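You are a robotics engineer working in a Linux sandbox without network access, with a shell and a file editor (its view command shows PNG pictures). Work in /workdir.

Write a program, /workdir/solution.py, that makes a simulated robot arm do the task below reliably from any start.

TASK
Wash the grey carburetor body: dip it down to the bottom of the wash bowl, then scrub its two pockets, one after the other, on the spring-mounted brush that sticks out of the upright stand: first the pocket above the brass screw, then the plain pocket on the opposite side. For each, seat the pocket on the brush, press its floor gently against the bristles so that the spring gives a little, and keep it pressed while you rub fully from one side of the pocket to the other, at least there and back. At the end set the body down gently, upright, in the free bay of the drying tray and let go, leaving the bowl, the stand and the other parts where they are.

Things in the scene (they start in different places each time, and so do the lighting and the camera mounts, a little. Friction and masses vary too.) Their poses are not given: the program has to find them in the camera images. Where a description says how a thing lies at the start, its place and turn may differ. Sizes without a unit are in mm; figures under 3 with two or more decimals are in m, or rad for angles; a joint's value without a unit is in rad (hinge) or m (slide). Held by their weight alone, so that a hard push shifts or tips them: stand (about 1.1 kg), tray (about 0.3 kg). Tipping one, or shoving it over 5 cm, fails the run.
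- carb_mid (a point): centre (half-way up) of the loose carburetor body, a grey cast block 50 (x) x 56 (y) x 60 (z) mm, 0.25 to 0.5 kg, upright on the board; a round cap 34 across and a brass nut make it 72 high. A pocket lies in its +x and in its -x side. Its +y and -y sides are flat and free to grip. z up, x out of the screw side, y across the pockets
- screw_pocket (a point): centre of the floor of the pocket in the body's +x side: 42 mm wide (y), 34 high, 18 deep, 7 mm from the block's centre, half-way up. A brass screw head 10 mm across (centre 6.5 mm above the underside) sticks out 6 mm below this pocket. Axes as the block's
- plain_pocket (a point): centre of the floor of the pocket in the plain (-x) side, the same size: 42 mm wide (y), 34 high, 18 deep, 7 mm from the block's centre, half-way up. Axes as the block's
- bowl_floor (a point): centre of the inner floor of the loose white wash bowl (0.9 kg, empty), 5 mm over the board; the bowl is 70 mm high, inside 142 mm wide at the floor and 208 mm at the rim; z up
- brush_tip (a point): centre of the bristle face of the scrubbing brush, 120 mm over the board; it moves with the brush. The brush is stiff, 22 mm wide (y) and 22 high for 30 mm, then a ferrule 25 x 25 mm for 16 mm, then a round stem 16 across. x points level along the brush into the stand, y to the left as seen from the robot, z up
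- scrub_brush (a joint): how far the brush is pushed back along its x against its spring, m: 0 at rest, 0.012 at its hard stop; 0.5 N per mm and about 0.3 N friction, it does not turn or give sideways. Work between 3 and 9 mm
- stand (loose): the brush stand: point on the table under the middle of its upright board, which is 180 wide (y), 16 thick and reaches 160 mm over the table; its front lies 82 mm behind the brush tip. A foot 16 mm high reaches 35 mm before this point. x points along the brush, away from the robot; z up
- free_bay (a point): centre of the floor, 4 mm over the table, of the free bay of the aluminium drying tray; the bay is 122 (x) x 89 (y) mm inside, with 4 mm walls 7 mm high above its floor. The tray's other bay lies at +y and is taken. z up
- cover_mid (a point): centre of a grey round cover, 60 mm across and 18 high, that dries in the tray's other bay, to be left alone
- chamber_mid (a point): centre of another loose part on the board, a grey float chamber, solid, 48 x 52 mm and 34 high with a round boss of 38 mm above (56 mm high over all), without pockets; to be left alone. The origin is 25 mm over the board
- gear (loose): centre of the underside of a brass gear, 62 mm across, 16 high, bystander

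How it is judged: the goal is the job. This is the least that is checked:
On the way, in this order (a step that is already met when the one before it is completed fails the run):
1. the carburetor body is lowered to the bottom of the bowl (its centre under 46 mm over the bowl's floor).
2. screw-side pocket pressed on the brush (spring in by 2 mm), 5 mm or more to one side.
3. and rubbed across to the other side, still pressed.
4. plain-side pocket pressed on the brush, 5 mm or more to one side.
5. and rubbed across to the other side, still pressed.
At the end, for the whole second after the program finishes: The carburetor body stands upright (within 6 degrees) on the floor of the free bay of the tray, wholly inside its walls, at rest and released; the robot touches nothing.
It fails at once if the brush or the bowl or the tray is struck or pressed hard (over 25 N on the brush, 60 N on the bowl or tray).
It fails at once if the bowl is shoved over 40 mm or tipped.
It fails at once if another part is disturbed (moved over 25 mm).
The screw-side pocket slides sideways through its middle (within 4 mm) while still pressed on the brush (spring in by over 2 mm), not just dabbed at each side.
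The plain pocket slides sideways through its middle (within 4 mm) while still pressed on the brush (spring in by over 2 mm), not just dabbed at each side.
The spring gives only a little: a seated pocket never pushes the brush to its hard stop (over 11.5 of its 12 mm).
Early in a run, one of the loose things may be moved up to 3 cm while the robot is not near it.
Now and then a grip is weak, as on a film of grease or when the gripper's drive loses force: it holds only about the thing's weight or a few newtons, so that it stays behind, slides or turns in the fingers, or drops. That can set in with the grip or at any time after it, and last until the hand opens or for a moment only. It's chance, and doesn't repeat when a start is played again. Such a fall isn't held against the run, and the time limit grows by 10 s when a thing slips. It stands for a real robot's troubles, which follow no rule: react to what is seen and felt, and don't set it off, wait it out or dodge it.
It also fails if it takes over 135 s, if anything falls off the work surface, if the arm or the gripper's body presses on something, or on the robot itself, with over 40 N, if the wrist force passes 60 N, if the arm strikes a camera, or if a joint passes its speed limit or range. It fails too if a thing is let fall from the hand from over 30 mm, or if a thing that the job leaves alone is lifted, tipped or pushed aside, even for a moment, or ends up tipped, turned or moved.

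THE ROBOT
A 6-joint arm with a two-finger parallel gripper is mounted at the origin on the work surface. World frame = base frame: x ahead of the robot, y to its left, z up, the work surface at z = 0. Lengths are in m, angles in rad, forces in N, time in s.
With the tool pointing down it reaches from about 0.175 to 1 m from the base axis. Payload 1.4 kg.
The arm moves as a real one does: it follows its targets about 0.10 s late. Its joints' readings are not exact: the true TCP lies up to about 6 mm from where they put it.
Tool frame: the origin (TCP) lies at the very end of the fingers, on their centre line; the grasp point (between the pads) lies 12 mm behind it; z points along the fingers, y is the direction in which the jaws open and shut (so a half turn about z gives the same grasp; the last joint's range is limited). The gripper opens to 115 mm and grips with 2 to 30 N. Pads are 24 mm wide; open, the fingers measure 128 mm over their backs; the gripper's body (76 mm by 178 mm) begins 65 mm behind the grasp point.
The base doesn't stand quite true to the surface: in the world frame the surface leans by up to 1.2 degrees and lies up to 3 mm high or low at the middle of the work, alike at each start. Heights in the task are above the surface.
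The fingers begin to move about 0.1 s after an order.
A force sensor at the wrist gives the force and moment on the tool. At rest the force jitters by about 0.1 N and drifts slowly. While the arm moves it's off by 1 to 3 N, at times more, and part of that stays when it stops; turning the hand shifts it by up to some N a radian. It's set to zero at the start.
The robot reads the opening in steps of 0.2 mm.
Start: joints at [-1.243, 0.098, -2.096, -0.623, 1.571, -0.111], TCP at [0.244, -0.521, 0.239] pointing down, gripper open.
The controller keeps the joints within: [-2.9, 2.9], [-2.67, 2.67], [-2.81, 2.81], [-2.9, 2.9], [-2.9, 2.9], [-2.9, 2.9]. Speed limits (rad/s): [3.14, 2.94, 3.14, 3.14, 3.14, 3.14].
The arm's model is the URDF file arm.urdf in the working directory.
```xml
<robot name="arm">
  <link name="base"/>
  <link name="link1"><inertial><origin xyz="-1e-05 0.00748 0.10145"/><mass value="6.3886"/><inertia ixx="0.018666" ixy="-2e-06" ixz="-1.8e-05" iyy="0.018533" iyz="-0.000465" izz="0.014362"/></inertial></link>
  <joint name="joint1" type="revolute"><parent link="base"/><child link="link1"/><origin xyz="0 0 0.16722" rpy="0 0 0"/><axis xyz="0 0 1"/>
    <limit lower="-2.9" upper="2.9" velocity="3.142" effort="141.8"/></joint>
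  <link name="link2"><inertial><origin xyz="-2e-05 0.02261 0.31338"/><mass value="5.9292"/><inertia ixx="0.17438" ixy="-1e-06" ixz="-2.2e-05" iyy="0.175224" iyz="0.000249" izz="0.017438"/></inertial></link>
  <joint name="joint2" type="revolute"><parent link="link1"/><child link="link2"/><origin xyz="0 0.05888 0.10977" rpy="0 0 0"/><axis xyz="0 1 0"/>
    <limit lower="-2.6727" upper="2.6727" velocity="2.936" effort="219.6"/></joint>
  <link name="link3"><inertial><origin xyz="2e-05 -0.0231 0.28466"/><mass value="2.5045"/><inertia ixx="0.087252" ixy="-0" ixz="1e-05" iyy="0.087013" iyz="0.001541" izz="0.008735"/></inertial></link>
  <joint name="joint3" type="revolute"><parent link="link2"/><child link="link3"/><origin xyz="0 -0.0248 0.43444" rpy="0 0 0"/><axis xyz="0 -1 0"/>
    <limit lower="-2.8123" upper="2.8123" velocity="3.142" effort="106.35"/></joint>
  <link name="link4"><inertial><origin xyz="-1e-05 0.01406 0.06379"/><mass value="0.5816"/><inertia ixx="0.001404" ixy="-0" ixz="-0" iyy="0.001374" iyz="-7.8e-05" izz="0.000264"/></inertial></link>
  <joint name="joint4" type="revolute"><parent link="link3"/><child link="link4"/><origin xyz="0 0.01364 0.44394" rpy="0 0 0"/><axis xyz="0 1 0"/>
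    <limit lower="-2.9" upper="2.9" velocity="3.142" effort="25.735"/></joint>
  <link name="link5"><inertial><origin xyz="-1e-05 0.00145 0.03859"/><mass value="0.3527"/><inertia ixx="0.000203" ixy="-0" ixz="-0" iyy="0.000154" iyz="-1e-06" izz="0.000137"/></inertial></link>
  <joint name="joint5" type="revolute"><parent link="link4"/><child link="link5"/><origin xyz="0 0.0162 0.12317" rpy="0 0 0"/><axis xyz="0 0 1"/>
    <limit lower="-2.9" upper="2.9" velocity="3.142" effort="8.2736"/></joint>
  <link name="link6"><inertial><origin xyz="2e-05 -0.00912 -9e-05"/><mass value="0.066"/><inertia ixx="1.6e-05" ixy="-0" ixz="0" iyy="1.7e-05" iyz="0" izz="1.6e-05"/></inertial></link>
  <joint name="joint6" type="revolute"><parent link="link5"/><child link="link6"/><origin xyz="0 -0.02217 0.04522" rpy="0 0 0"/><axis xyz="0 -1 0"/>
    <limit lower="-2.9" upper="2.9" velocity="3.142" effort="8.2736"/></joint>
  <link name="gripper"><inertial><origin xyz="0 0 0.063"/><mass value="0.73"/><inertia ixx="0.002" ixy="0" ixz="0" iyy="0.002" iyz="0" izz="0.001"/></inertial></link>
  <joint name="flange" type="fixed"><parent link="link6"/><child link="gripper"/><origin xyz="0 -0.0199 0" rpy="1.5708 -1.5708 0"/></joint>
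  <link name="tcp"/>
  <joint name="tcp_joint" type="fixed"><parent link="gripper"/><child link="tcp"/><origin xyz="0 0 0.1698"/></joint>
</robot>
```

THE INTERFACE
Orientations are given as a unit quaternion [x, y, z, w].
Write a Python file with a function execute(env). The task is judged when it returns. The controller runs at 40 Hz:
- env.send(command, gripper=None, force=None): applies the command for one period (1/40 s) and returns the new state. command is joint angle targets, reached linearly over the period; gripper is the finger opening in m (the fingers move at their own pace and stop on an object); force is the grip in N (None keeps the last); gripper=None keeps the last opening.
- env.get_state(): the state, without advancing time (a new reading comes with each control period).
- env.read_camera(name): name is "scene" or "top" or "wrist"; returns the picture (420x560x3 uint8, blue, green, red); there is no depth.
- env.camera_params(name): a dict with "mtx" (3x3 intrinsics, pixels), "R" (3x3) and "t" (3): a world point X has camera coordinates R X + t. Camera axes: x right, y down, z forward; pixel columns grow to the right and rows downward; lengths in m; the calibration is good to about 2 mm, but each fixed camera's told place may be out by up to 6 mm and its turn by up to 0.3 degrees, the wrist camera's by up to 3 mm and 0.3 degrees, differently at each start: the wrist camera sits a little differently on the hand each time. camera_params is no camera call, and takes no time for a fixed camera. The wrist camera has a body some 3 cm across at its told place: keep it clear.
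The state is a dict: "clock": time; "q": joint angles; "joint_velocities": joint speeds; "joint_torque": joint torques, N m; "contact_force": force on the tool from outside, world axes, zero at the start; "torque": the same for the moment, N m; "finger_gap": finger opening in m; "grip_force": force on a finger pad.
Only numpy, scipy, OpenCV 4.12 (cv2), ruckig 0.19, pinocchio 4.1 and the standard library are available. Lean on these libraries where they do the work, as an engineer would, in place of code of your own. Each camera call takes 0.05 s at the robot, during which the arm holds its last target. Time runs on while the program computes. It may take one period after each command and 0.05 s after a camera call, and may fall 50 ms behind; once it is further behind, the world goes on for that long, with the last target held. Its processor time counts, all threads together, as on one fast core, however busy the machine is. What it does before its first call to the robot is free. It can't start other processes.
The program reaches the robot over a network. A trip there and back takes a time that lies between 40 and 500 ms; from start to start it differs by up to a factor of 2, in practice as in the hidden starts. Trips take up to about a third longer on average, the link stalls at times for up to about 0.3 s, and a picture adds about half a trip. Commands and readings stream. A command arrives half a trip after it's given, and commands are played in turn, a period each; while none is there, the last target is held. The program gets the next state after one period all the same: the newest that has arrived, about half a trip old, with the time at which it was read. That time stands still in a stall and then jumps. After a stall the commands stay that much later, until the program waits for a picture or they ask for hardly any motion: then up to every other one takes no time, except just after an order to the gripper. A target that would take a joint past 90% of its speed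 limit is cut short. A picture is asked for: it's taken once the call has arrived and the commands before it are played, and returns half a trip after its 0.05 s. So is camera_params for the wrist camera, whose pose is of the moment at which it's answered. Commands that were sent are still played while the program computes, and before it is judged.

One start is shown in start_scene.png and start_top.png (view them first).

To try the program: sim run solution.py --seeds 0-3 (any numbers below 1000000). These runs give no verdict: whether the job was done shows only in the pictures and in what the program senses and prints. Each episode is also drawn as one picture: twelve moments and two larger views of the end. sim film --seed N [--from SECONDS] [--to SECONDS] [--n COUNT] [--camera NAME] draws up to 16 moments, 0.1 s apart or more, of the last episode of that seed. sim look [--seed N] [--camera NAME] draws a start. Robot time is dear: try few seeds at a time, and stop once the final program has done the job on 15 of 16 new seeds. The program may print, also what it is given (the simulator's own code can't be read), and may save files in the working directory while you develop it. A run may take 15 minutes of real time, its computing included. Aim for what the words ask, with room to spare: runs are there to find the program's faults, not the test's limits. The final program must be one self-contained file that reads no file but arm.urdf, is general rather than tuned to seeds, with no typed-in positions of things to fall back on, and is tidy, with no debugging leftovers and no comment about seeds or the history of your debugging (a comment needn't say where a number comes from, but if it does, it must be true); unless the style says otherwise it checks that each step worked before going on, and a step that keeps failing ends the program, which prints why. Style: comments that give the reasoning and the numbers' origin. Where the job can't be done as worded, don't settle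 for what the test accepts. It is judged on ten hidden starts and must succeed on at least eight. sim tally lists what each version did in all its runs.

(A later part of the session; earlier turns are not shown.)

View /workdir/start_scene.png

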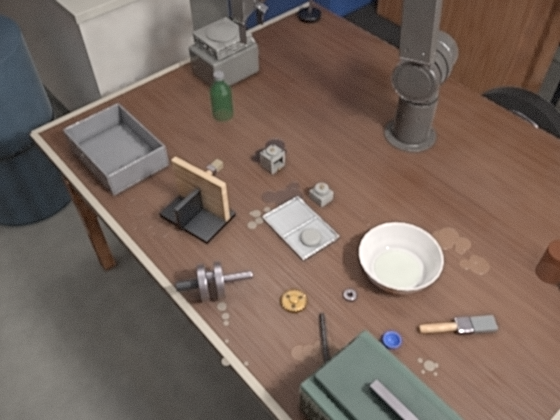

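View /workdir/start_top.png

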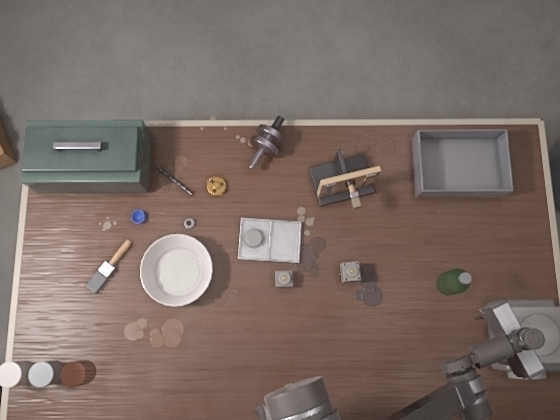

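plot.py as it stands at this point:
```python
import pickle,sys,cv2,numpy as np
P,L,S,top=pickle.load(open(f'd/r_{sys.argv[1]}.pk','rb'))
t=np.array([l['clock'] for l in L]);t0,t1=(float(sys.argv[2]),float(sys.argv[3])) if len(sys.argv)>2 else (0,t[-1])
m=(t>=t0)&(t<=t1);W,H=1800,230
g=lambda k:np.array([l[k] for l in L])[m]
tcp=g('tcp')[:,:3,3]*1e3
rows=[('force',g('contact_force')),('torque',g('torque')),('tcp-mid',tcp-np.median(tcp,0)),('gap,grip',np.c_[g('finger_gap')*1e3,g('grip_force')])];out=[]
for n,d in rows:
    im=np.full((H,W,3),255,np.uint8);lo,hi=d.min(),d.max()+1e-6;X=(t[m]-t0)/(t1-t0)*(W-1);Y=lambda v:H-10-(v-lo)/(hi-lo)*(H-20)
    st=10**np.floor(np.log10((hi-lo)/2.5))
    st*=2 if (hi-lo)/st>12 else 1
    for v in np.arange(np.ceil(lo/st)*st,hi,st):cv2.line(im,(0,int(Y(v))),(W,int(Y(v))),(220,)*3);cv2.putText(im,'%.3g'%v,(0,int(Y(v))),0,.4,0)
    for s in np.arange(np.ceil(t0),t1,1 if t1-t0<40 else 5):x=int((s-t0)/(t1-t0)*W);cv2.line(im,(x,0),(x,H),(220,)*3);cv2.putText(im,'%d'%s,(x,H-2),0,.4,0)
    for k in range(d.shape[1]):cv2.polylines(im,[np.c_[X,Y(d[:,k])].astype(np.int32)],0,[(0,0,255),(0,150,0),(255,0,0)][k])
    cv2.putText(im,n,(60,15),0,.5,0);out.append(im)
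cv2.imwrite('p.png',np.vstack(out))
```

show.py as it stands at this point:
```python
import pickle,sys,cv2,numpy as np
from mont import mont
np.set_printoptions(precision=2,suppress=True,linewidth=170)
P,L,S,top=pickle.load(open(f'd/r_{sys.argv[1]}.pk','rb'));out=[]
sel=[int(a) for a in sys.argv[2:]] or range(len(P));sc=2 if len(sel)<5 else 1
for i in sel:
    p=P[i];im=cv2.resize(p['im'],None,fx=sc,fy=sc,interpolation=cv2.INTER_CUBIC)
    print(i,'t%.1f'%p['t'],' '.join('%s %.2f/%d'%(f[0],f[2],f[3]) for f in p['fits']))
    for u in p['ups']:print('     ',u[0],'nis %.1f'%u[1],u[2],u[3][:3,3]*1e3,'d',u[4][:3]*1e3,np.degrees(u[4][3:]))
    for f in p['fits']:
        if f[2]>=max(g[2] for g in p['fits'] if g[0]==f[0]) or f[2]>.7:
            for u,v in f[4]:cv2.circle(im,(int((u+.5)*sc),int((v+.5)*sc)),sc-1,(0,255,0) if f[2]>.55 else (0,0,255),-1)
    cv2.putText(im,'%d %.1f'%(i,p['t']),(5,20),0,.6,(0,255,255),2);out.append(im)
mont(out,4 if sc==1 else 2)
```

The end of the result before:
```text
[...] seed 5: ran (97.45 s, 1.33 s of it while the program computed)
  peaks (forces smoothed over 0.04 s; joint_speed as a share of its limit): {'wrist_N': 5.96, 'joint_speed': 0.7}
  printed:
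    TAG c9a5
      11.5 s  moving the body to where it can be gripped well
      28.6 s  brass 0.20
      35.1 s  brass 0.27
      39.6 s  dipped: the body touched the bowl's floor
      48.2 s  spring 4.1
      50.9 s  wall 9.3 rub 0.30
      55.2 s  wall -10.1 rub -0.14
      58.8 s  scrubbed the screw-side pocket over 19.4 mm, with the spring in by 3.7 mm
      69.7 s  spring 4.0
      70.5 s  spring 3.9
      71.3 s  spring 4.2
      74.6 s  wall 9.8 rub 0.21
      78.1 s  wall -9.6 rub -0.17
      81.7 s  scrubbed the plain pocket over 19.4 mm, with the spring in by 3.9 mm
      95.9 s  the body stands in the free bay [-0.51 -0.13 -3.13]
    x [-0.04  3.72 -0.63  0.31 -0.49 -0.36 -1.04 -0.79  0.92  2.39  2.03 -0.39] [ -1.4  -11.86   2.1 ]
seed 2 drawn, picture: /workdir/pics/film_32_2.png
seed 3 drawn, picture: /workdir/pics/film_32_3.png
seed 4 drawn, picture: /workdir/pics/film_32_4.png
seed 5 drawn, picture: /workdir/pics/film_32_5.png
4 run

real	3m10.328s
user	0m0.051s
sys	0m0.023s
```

```bash
cd /workdir; for t in 2fdd d77f c9a5 b1d1; do python3 show.py $t | grep "  stand"; echo; done; cat > f1.py <<'E'
exec(open('solution.py').read())
import pickle,sys
np.set_printoptions(precision=2,suppress=True,linewidth=170)
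P,L,S,top=pickle.load(open(f'd/r_{sys.argv[1]}.pk','rb'));t0,t1=map(float,sys.argv[2:4])
p=[p for p in P if p['t']<t0][-1];St=nudged(p['anchor']['stand'],p['x'][36:42]);H=nudged(p['anchor']['held'],p['x'][24:30]);B=St@BRUSH_TIP
for l in [l for l in L if t0<l['clock']<t1][::int(sys.argv[4])]:
    c=(inv(B)@l['tcp']@H@CENTRE)[:3,3]*1e3+[7,0,0];f=B[:3,:3].T@l['contact_force'];m=B[:3,:3].T@l['torque']
    print('%.2f'%l['clock'],c,f,m/.159)
E
python3 f1.py d77f 31.1 34.5 2; python3 plot.py c9a5 44 84; sim film --seed 4 --from 30 --to 35 --n 8 --camera wrist
```

View /workdir/p.png

```text


      stand nis 0.9 True [ 668.55 -150.31    0.03] d [-0.89 -0.6   0.03] [ 0.   -0.01 -0.06]
      stand nis 5.4 True [ 667.31 -146.34   -0.32] d [ 0.44  0.67 -0.16] [ 0.   -0.04 -0.1 ]
      stand nis 13.0 True [ 669.28 -146.13   -0.23] d [1.97 0.21 0.1 ] [-0.   -0.02  0.18]

      stand nis 0.7 True [ 675.37 -208.44    0.02] d [-0.46 -0.34  0.02] [ 0.   -0.01 -0.06]
      stand nis 4.4 True [ 678.02 -206.55   -0.25] d [ 0.14  0.9  -0.03] [ 0.   -0.02  0.04]
      stand nis 13.2 True [ 680.73 -206.05   -0.27] d [ 2.79  0.44 -0.02] [ 0.01 -0.02 -0.11]

picture: /workdir/pics/part_0_4.png
Traceback (most recent call last):
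  File "/workdir/show.py", line 4, in <module>
    P,L,S,top=pickle.load(open(f'd/r_{sys.argv[1]}.pk','rb'));out=[]
                          ~~~~^^^^^^^^^^^^^^^^^^^^^^^^^^^^^^
FileNotFoundError: [Errno 2] No such file or directory: 'd/r_2fdd.pk'
Traceback (most recent call last):
  File "/workdir/show.py", line 4, in <module>
    P,L,S,top=pickle.load(open(f'd/r_{sys.argv[1]}.pk','rb'));out=[]
                          ~~~~^^^^^^^^^^^^^^^^^^^^^^^^^^^^^^
FileNotFoundError: [Errno 2] No such file or directory: 'd/r_d77f.pk'
Traceback (most recent call last):
  File "/workdir/f1.py", line 4, in <module>
    P,L,S,top=pickle.load(open(f'd/r_{sys.argv[1]}.pk','rb'));t0,t1=map(float,sys.argv[2:4])
                          ~~~~^^^^^^^^^^^^^^^^^^^^^^^^^^^^^^
FileNotFoundError: [Errno 2] No such file or directory: 'd/r_d77f.pk'
```

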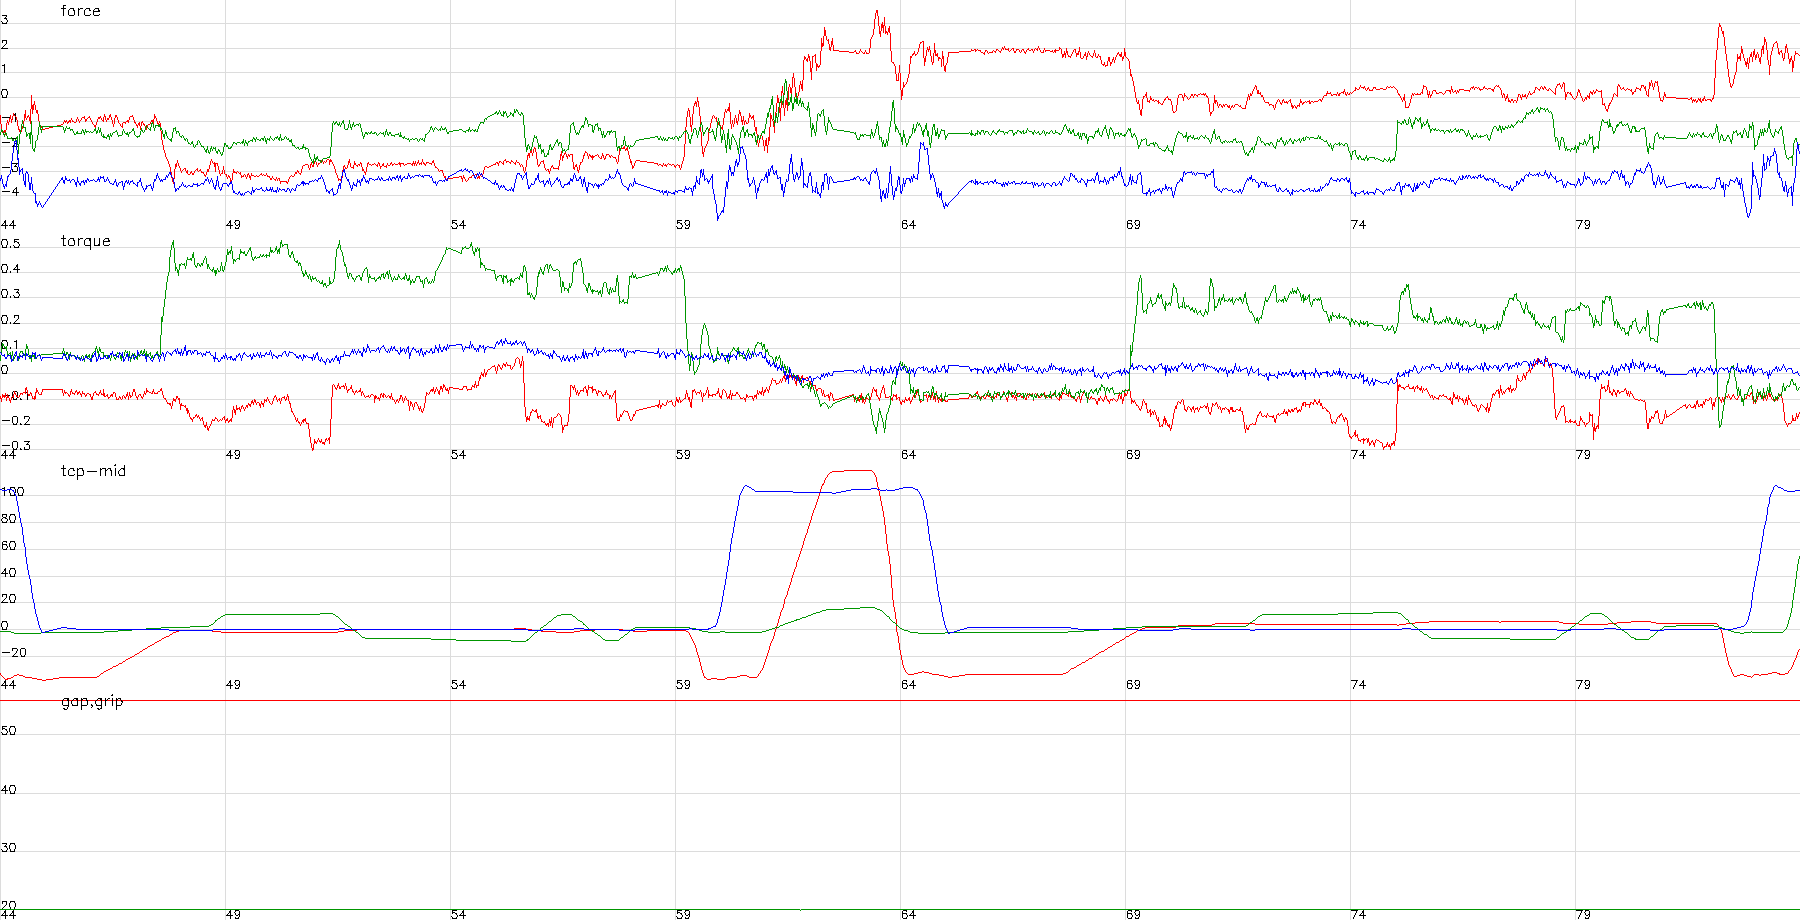

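```bash
cd /workdir; python3 f1.py c9a5 46.8 59.5 5; echo; python3 f1.py c9a5 68.6 72 2;  python3 show.py c9a5 >/dev/null
```

View /workdir/m.png

```text
46.82 [-16.53   0.03  -0.02] [-1.15 -1.4  -3.4 ] [-0.5   0.59  0.47]
46.95 [-13.8    0.    -0.03] [-0.91 -1.25 -3.4 ] [-0.47  0.56  0.46]
47.07 [-11.51   0.03  -0.08] [-1.34 -1.44 -3.47] [-0.54  0.6   0.58]
47.19 [-9.01  0.03 -0.09] [-1.28 -1.28 -3.73] [-0.5   0.58  0.45]
47.28 [-7.17  0.03 -0.07] [-1.3  -1.06 -3.63] [-0.4   0.48  0.45]
47.44 [-4.02  0.02 -0.09] [-0.84 -1.26 -3.34] [-0.44  0.45  0.46]
47.57 [-1.52  0.01 -0.1 ] [-1.23 -1.16 -3.44] [-0.35  0.55  0.42]
47.68 [ 0.59  0.01 -0.27] [-2.47 -1.08 -3.32] [-0.38  2.01  0.49]
47.78 [ 2.38  0.03 -0.44] [-3.04 -1.35 -3.07] [-0.39  3.02  0.52]
47.94 [ 5.08 -0.03 -0.44] [-2.72 -1.07 -3.72] [-0.26  2.61  0.63]
48.07 [ 5.36 -0.05 -0.4 ] [-3.13 -1.19 -3.46] [-0.45  2.79  0.45]
48.17 [ 5.36 -0.05 -0.4 ] [-3.22 -1.33 -3.61] [-0.63  2.94  0.48]
48.31 [ 5.36 -0.04 -0.4 ] [-3.36 -1.58 -3.49] [-0.72  3.12  0.5 ]
48.42 [ 5.39 -0.   -0.39] [-3.21 -1.39 -3.59] [-0.7   2.83  0.51]
48.57 [ 5.4   0.   -0.39] [-3.47 -1.8  -3.36] [-0.97  3.05  0.45]
48.69 [ 5.52  1.52 -0.39] [-2.76 -1.68 -3.28] [-0.92  2.68  0.46]
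48.80 [ 5.42  4.48 -0.33] [-2.93 -1.82 -3.73] [-0.81  2.56  0.37]
48.94 [ 5.36  8.13 -0.17] [-3.36 -1.95 -3.6 ] [-0.82  2.7   0.38]
49.06 [ 5.37  9.1  -0.11] [-3.52 -1.57 -3.55] [-0.73  3.19  0.36]
49.19 [ 5.39  9.11 -0.1 ] [-3.15 -1.49 -3.86] [-0.47  2.82  0.33]
49.33 [ 5.39  9.11 -0.1 ] [-3.3  -1.46 -3.83] [-0.49  2.91  0.5 ]
49.44 [ 5.39  9.11 -0.1 ] [-3.37 -1.55 -3.94] [-0.54  3.12  0.53]
49.57 [ 5.39  9.11 -0.1 ] [-3.53 -1.35 -3.91] [-0.44  3.22  0.48]
49.67 [ 5.44  9.09 -0.06] [-3.41 -1.41 -3.77] [-0.31  2.97  0.44]
49.82 [ 5.43  9.09 -0.06] [-3.26 -1.28 -3.67] [-0.34  2.98  0.41]
49.93 [ 5.44  9.09 -0.05] [-3.29 -1.41 -3.68] [-0.33  2.95  0.53]
50.07 [ 5.44  9.08 -0.05] [-3.41 -1.31 -3.68] [-0.38  3.14  0.38]
50.18 [ 5.44  9.09 -0.05] [-3.51 -1.33 -3.83] [-0.28  3.13  0.44]
50.32 [ 5.45  9.08 -0.05] [-3.6  -1.27 -3.75] [-0.18  3.25  0.56]
50.43 [ 5.46  9.07 -0.03] [-3.46 -1.41 -3.74] [-0.38  3.    0.55]
50.57 [5.54 9.11 0.03] [-3.28 -1.67 -3.8 ] [-0.76  2.9   0.47]
50.69 [5.61 9.27 0.03] [-3.37 -1.71 -3.56] [-0.95  2.88  0.45]
50.80 [ 5.58  9.47 -0.04] [-2.97 -1.77 -3.5 ] [-0.84  2.69  0.42]
50.94 [ 5.53  9.61 -0.12] [-3.11 -2.31 -3.39] [-1.59  2.61  0.34]
51.07 [ 5.51  9.69 -0.15] [-3.09 -2.06 -3.43] [-1.39  2.48  0.54]
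51.19 [ 5.46  9.82 -0.21] [-2.99 -2.17 -3.33] [-1.43  2.34  0.32]
51.32 [ 5.4   9.93 -0.2 ] [-2.86 -2.14 -3.92] [-1.31  2.39  0.33]
51.42 [ 5.34  9.64 -0.18] [-2.82 -0.65 -4.  ] [0.   2.31 0.29]
51.56 [5.42 6.1  0.42] [-3.44 -0.64 -3.51] [0.04 3.34 0.26]
51.69 [5.63 2.06 0.36] [-3.04 -0.97 -3.19] [0.09 2.73 0.46]
51.82 [ 5.58 -1.34  0.09] [-2.99 -0.95 -3.78] [0.   2.48 0.53]
51.94 [ 5.49 -4.54 -0.04] [-2.95 -0.75 -3.36] [-0.18  2.45  0.54]
52.07 [ 5.47 -7.65 -0.06] [-3.12 -1.11 -3.37] [-0.13  2.51  0.42]
52.19 [ 5.46 -9.   -0.12] [-2.79 -1.12 -3.5 ] [-0.26  2.31  0.67]
52.32 [ 5.45 -9.01 -0.12] [-2.86 -1.1  -3.38] [-0.27  2.43  0.58]
52.43 [ 5.46 -9.01 -0.12] [-2.87 -1.16 -3.35] [-0.36  2.46  0.54]
52.55 [ 5.46 -9.   -0.12] [-2.97 -1.23 -3.37] [-0.23  2.42  0.65]
52.69 [ 5.45 -9.01 -0.12] [-2.9  -1.08 -3.31] [-0.32  2.46  0.6 ]
52.79 [ 5.45 -9.   -0.12] [-2.9  -1.2  -3.36] [-0.45  2.4   0.58]
52.91 [ 5.45 -9.01 -0.12] [-2.86 -1.1  -3.2 ] [-0.33  2.43  0.66]
53.06 [ 5.44 -9.01 -0.13] [-2.89 -1.4  -3.29] [-0.38  2.38  0.64]
53.19 [ 5.44 -9.   -0.13] [-2.79 -1.41 -3.24] [-0.6   2.36  0.66]
53.33 [ 5.42 -9.   -0.15] [-2.92 -1.42 -3.14] [-0.61  2.51  0.46]
53.44 [ 5.42 -9.   -0.16] [-2.9  -1.47 -3.17] [-0.53  2.4   0.54]
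53.57 [ 5.33 -9.08 -0.19] [-2.84 -0.96 -3.26] [-0.17  2.28  0.57]
53.68 [ 5.3  -9.24 -0.17] [-2.97 -0.9  -3.41] [-0.14  2.55  0.71]
53.81 [ 5.31 -9.44 -0.1 ] [-3.11 -0.84 -3.38] [0.02 2.81 0.56]
53.93 [ 5.31 -9.58 -0.06] [-3.54 -0.94 -3.38] [-0.05  3.16  0.58]
54.00 [ 5.33 -9.66 -0.03] [-3.45 -0.99 -3.24] [0.03 3.13 0.69]
54.00 [ 5.33 -9.66 -0.03] [-3.45 -0.99 -3.24] [0.03 3.13 0.69]
54.32 [ 5.4  -9.87 -0.11] [-3.35 -1.02 -2.98] [0.05 3.13 0.56]
54.44 [ 5.4  -9.87 -0.11] [-3.4  -0.84 -3.07] [-0.02  3.16  0.63]
54.57 [ 5.4  -9.93 -0.1 ] [-3.28 -0.95 -3.29] [0.19 3.12 0.62]
54.69 [  5.42 -10.12  -0.13] [-3.22 -0.63 -3.12] [0.19 2.63 0.71]
54.82 [  5.48 -10.19  -0.13] [-2.9  -0.58 -3.31] [0.32 2.59 0.66]
54.84 [  5.48 -10.2   -0.13] [-2.94 -0.47 -3.34] [0.39 2.56 0.67]
55.06 [  5.47 -10.34  -0.12] [-2.74 -0.4  -3.5 ] [0.42 2.39 0.8 ]
55.19 [  5.47 -10.4   -0.12] [-2.79 -0.45 -3.64] [0.51 2.2  0.79]
55.28 [  5.47 -10.49  -0.08] [-2.71 -0.49 -3.8 ] [0.48 2.24 0.75]
55.43 [  5.51 -10.68  -0.  ] [-2.73 -0.2  -3.59] [0.47 2.28 0.73]
55.57 [  5.55 -10.77  -0.01] [-2.9  -0.41 -3.18] [0.46 2.44 0.79]
55.70 [  5.54 -10.4   -0.12] [-3.   -1.88 -3.05] [-0.87  2.64  0.65]
55.79 [ 5.33 -8.15 -0.68] [-2.37 -1.88 -3.61] [-0.73  2.    0.53]
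55.92 [ 5.13 -4.02 -0.73] [-2.5  -1.31 -3.34] [-0.65  2.06  0.5 ]
56.04 [ 5.19 -0.78 -0.41] [-2.85 -1.97 -3.42] [-0.87  2.68  0.59]
56.19 [ 5.33  3.09 -0.18] [-3.19 -1.97 -3.52] [-1.01  2.65  0.48]
56.32 [ 5.38  6.28 -0.16] [-3.14 -1.67 -3.51] [-0.81  2.68  0.57]
56.41 [ 5.38  8.48 -0.15] [-3.14 -1.61 -3.43] [-0.67  2.66  0.44]
56.56 [ 5.45  9.47 -0.05] [-2.57 -1.81 -3.56] [-1.02  2.2   0.33]
56.66 [ 5.45  9.46 -0.05] [-2.59 -1.49 -3.54] [-0.59  2.32  0.31]
56.80 [5.56 7.06 0.49] [-2.91 -1.04 -3.17] [-0.06  2.8   0.49]
56.94 [5.71 3.01 0.48] [-2.72 -0.83 -3.61] [-0.1   2.62  0.47]
57.07 [ 5.67 -0.4   0.2 ] [-2.38 -0.65 -3.88] [-0.28  2.07  0.38]
57.17 [ 5.57 -3.19  0.03] [-2.66 -1.05 -3.55] [-0.23  2.03  0.49]
57.32 [ 5.49 -6.76 -0.04] [-2.55 -0.99 -3.69] [-0.2   2.01  0.56]
57.44 [ 5.48 -9.64 -0.06] [-2.72 -1.33 -3.47] [-0.23  2.3   0.56]
57.55 [  5.47 -10.32  -0.12] [-2.58 -1.23 -3.16] [-0.36  2.13  0.6 ]
57.67 [  5.46 -10.32  -0.12] [-2.58 -1.07 -3.2 ] [-0.18  2.07  0.56]
57.80 [ 5.4  -8.96 -0.5 ] [-2.37 -1.9  -3.17] [-0.8   1.9   0.63]
57.94 [ 5.08 -4.89 -0.84] [-2.29 -1.74 -3.7 ] [-0.73  1.84  0.58]
58.07 [ 5.12 -1.56 -0.5 ] [-3.11 -1.65 -3.64] [-0.82  2.62  0.55]
58.62 [ 5.31 -0.2  -0.19] [-2.86 -1.28 -3.8 ] [-0.49  2.59  0.5 ]
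58.75 [ 5.31 -0.2  -0.19] [-2.89 -1.31 -3.93] [-0.46  2.61  0.57]
58.84 [ 5.31 -0.2  -0.18] [-2.92 -1.43 -3.97] [-0.35  2.74  0.51]
58.99 [ 5.31 -0.2  -0.18] [-2.98 -1.34 -3.96] [-0.51  2.6   0.45]
59.12 [ 5.33 -0.21 -0.17] [-2.97 -1.26 -3.81] [-0.28  2.59  0.49]
59.25 [ 5.3  -0.26  0.04] [-1.62 -1.27 -3.63] [-0.41  1.61  0.41]
59.37 [ 0.53 -0.37  0.38] [-1.55 -1.37 -3.71] [-0.77  0.63  0.45]
59.49 [-8.88 -0.21  0.28] [-0.52 -1.35 -3.22] [-0.51  0.11  0.46]

68.62 [-10.18  -0.    -0.19] [ 1.11 -1.64 -3.37] [-0.69 -0.25 -0.05]
68.67 [-9.02 -0.01 -0.2 ] [ 1.44 -1.59 -3.32] [-0.79 -0.37 -0.01]
68.73 [-7.85 -0.01 -0.21] [ 1.33 -1.53 -3.22] [-0.69 -0.25  0.03]
68.78 [-7.01 -0.01 -0.21] [ 1.21 -1.85 -3.13] [-0.71 -0.43  0.02]
68.83 [-5.85 -0.01 -0.23] [ 1.46 -1.66 -3.27] [-0.75 -0.4   0.07]
68.88 [-4.85 -0.01 -0.24] [ 1.48 -1.79 -3.15] [-0.53 -0.39  0.01]
68.93 [-3.85 -0.01 -0.24] [ 1.63 -1.68 -3.23] [-0.56 -0.42 -0.03]
68.99 [-2.68 -0.01 -0.26] [ 1.52 -1.78 -3.58] [-0.6  -0.38  0.13]
69.03 [-2.01 -0.01 -0.26] [ 1.51 -1.75 -3.56] [-0.58 -0.33 -0.03]
69.08 [-0.85 -0.01 -0.27] [ 1.37 -1.45 -3.53] [-0.45 -0.37  0.  ]
69.13 [ 0.14 -0.02 -0.29] [ 0.73 -1.38 -3.16] [-0.35  0.74  0.13]
69.18 [ 1.01 -0.03 -0.39] [ 0.56 -1.67 -3.24] [-0.61  0.68  0.24]
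69.20 [ 1.3  -0.02 -0.43] [ 0.42 -1.6  -3.4 ] [-0.59  0.95  0.1 ]
69.28 [ 2.62 -0.   -0.58] [-0.35 -1.61 -3.51] [-0.6   1.63  0.18]
69.33 [ 3.53  0.01 -0.66] [-0.39 -2.05 -3.12] [-0.54  2.3   0.21]
69.38 [ 4.57  0.   -0.71] [-0.95 -1.62 -3.26] [-0.58  2.43  0.22]
69.43 [ 5.24 -0.05 -0.69] [-0.17 -1.72 -3.91] [-0.46  1.58  0.12]
69.48 [ 5.53 -0.07 -0.66] [-0.01 -1.74 -3.89] [-0.54  1.62  0.09]
69.53 [ 5.54 -0.06 -0.66] [-0.4  -1.93 -3.92] [-0.74  1.83  0.15]
69.58 [ 5.54 -0.06 -0.66] [-0.28 -1.84 -4.01] [-0.65  1.93  0.15]
69.62 [ 5.54 -0.06 -0.66] [-0.35 -1.86 -3.85] [-0.72  1.76  0.1 ]
69.67 [ 5.54 -0.06 -0.66] [-0.42 -1.95 -3.91] [-0.68  1.83  0.19]
69.73 [ 5.54 -0.05 -0.66] [-0.41 -1.89 -3.73] [-0.92  2.04  0.15]
69.77 [ 5.54 -0.05 -0.66] [-0.5  -1.99 -3.8 ] [-0.84  2.04  0.22]
69.82 [ 5.54 -0.05 -0.66] [-0.55 -2.07 -3.92] [-1.04  2.12  0.27]
69.89 [ 5.58 -0.01 -0.65] [-0.35 -2.17 -3.74] [-0.86  1.77  0.1 ]
69.92 [ 5.58 -0.01 -0.65] [-0.31 -2.14 -3.56] [-0.89  1.91 -0.04]
69.98 [ 5.58 -0.01 -0.65] [-0.35 -2.15 -3.67] [-1.08  1.86  0.08]
70.02 [ 5.57 -0.01 -0.66] [-0.38 -2.19 -3.72] [-1.18  1.86  0.03]
70.07 [ 5.59 -0.   -0.65] [-0.74 -2.25 -3.9 ] [-0.97  2.14  0.12]
70.13 [ 6.03  0.1  -0.4 ] [-0.78 -1.66 -3.76] [-0.55  2.2   0.17]
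70.18 [ 6.68  0.07 -0.06] [-0.31 -1.48 -3.48] [-0.47  1.96  0.06]
70.23 [ 7.23 -0.04  0.23] [-0.08 -1.44 -3.41] [-0.5   1.7   0.19]
70.28 [ 7.48 -0.1   0.32] [-0.11 -1.52 -3.43] [-0.43  1.71  0.28]
70.33 [ 7.5  -0.1   0.27] [-0.06 -1.6  -3.02] [-0.66  1.78  0.16]
70.38 [ 7.49 -0.1   0.22] [-0.15 -1.43 -3.1 ] [-0.72  1.8   0.23]
70.43 [ 7.48 -0.09  0.16] [-0.28 -1.59 -3.08] [-0.6   1.78  0.14]
70.49 [ 7.46 -0.09  0.09] [-0.09 -1.65 -3.01] [-0.74  1.69  0.12]
70.53 [ 7.44 -0.07  0.03] [-0.18 -1.53 -3.05] [-0.61  1.64  0.09]
70.56 [ 7.42 -0.06 -0.  ] [-0.09 -1.71 -3.11] [-0.76  1.62  0.11]
70.62 [ 7.4  -0.05 -0.07] [-0.16 -1.63 -3.06] [-0.65  1.55  0.18]
70.68 [ 7.39 -0.05 -0.12] [-0.05 -1.61 -3.1 ] [-0.62  1.66  0.17]
70.71 [ 7.38 -0.04 -0.13] [-0.09 -1.57 -3.09] [-0.64  1.56  0.24]
70.78 [ 7.37 -0.04 -0.16] [-0.13 -1.68 -3.11] [-0.6   1.55  0.09]
70.83 [ 7.37 -0.03 -0.18] [-0.19 -1.61 -3.15] [-0.67  1.65  0.14]
70.87 [ 7.35 -0.02 -0.25] [-0.3  -1.67 -3.12] [-0.7   1.68  0.19]
70.93 [ 7.52  0.11 -0.53] [-0.87 -1.67 -3.02] [-0.63  2.43  0.18]
70.97 [ 7.93  0.13 -0.62] [-0.7  -1.36 -2.93] [-0.51  2.22  0.13]
71.03 [ 8.54  0.06 -0.59] [-0.44 -1.61 -3.67] [-0.56  1.76  0.09]
71.09 [ 8.81  0.02 -0.58] [-0.61 -1.53 -3.8 ] [-0.64  1.89  0.04]
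71.13 [ 8.83  0.02 -0.58] [-0.52 -1.7  -3.83] [-0.62  1.8   0.16]
71.18 [ 8.83  0.02 -0.58] [-0.64 -1.8  -3.74] [-0.63  1.93  0.13]
71.22 [ 8.83  0.02 -0.58] [-0.58 -1.77 -3.75] [-0.65  1.89  0.09]
71.28 [ 8.83  0.02 -0.58] [-0.56 -1.78 -3.76] [-0.66  1.89 -0.08]
71.33 [ 8.83  0.02 -0.58] [-0.54 -1.77 -3.8 ] [-0.75  1.96  0.04]
71.38 [ 8.83  0.02 -0.58] [-0.58 -1.75 -3.76] [-0.62  1.91  0.12]
71.41 [ 8.83  0.02 -0.58] [-0.6  -1.78 -3.79] [-0.62  1.88  0.01]
71.47 [ 8.83  0.02 -0.58] [-0.51 -1.64 -3.82] [-0.71  1.91  0.25]
71.53 [ 8.82  0.02 -0.58] [-0.56 -1.75 -3.86] [-0.67  1.91  0.05]
71.58 [ 8.83  0.02 -0.58] [-0.6  -1.73 -3.74] [-0.6   1.94  0.05]
71.61 [ 8.82  0.02 -0.58] [-0.63 -1.72 -3.9 ] [-0.71  1.93  0.09]
71.68 [ 8.88  0.13 -0.57] [-0.75 -2.26 -3.45] [-1.2   2.19  0.14]
71.73 [ 9.03  0.74 -0.58] [-0.41 -2.35 -3.28] [-1.15  1.91  0.09]
71.78 [ 9.05  1.83 -0.63] [-0.38 -2.19 -3.28] [-1.08  1.68  0.02]
71.83 [ 8.99  3.19 -0.65] [-0.18 -2.14 -3.17] [-1.07  1.7   0.18]
71.88 [ 8.91  4.38 -0.64] [ 0.01 -2.28 -3.36] [-1.07  1.58  0.03]
71.93 [ 8.82  6.01 -0.58] [ 0.19 -1.97 -3.47] [-0.99  1.47  0.09]
71.97 [ 8.79  7.11 -0.51] [ 0.07 -1.61 -3.51] [-0.89  1.36  0.14]
```

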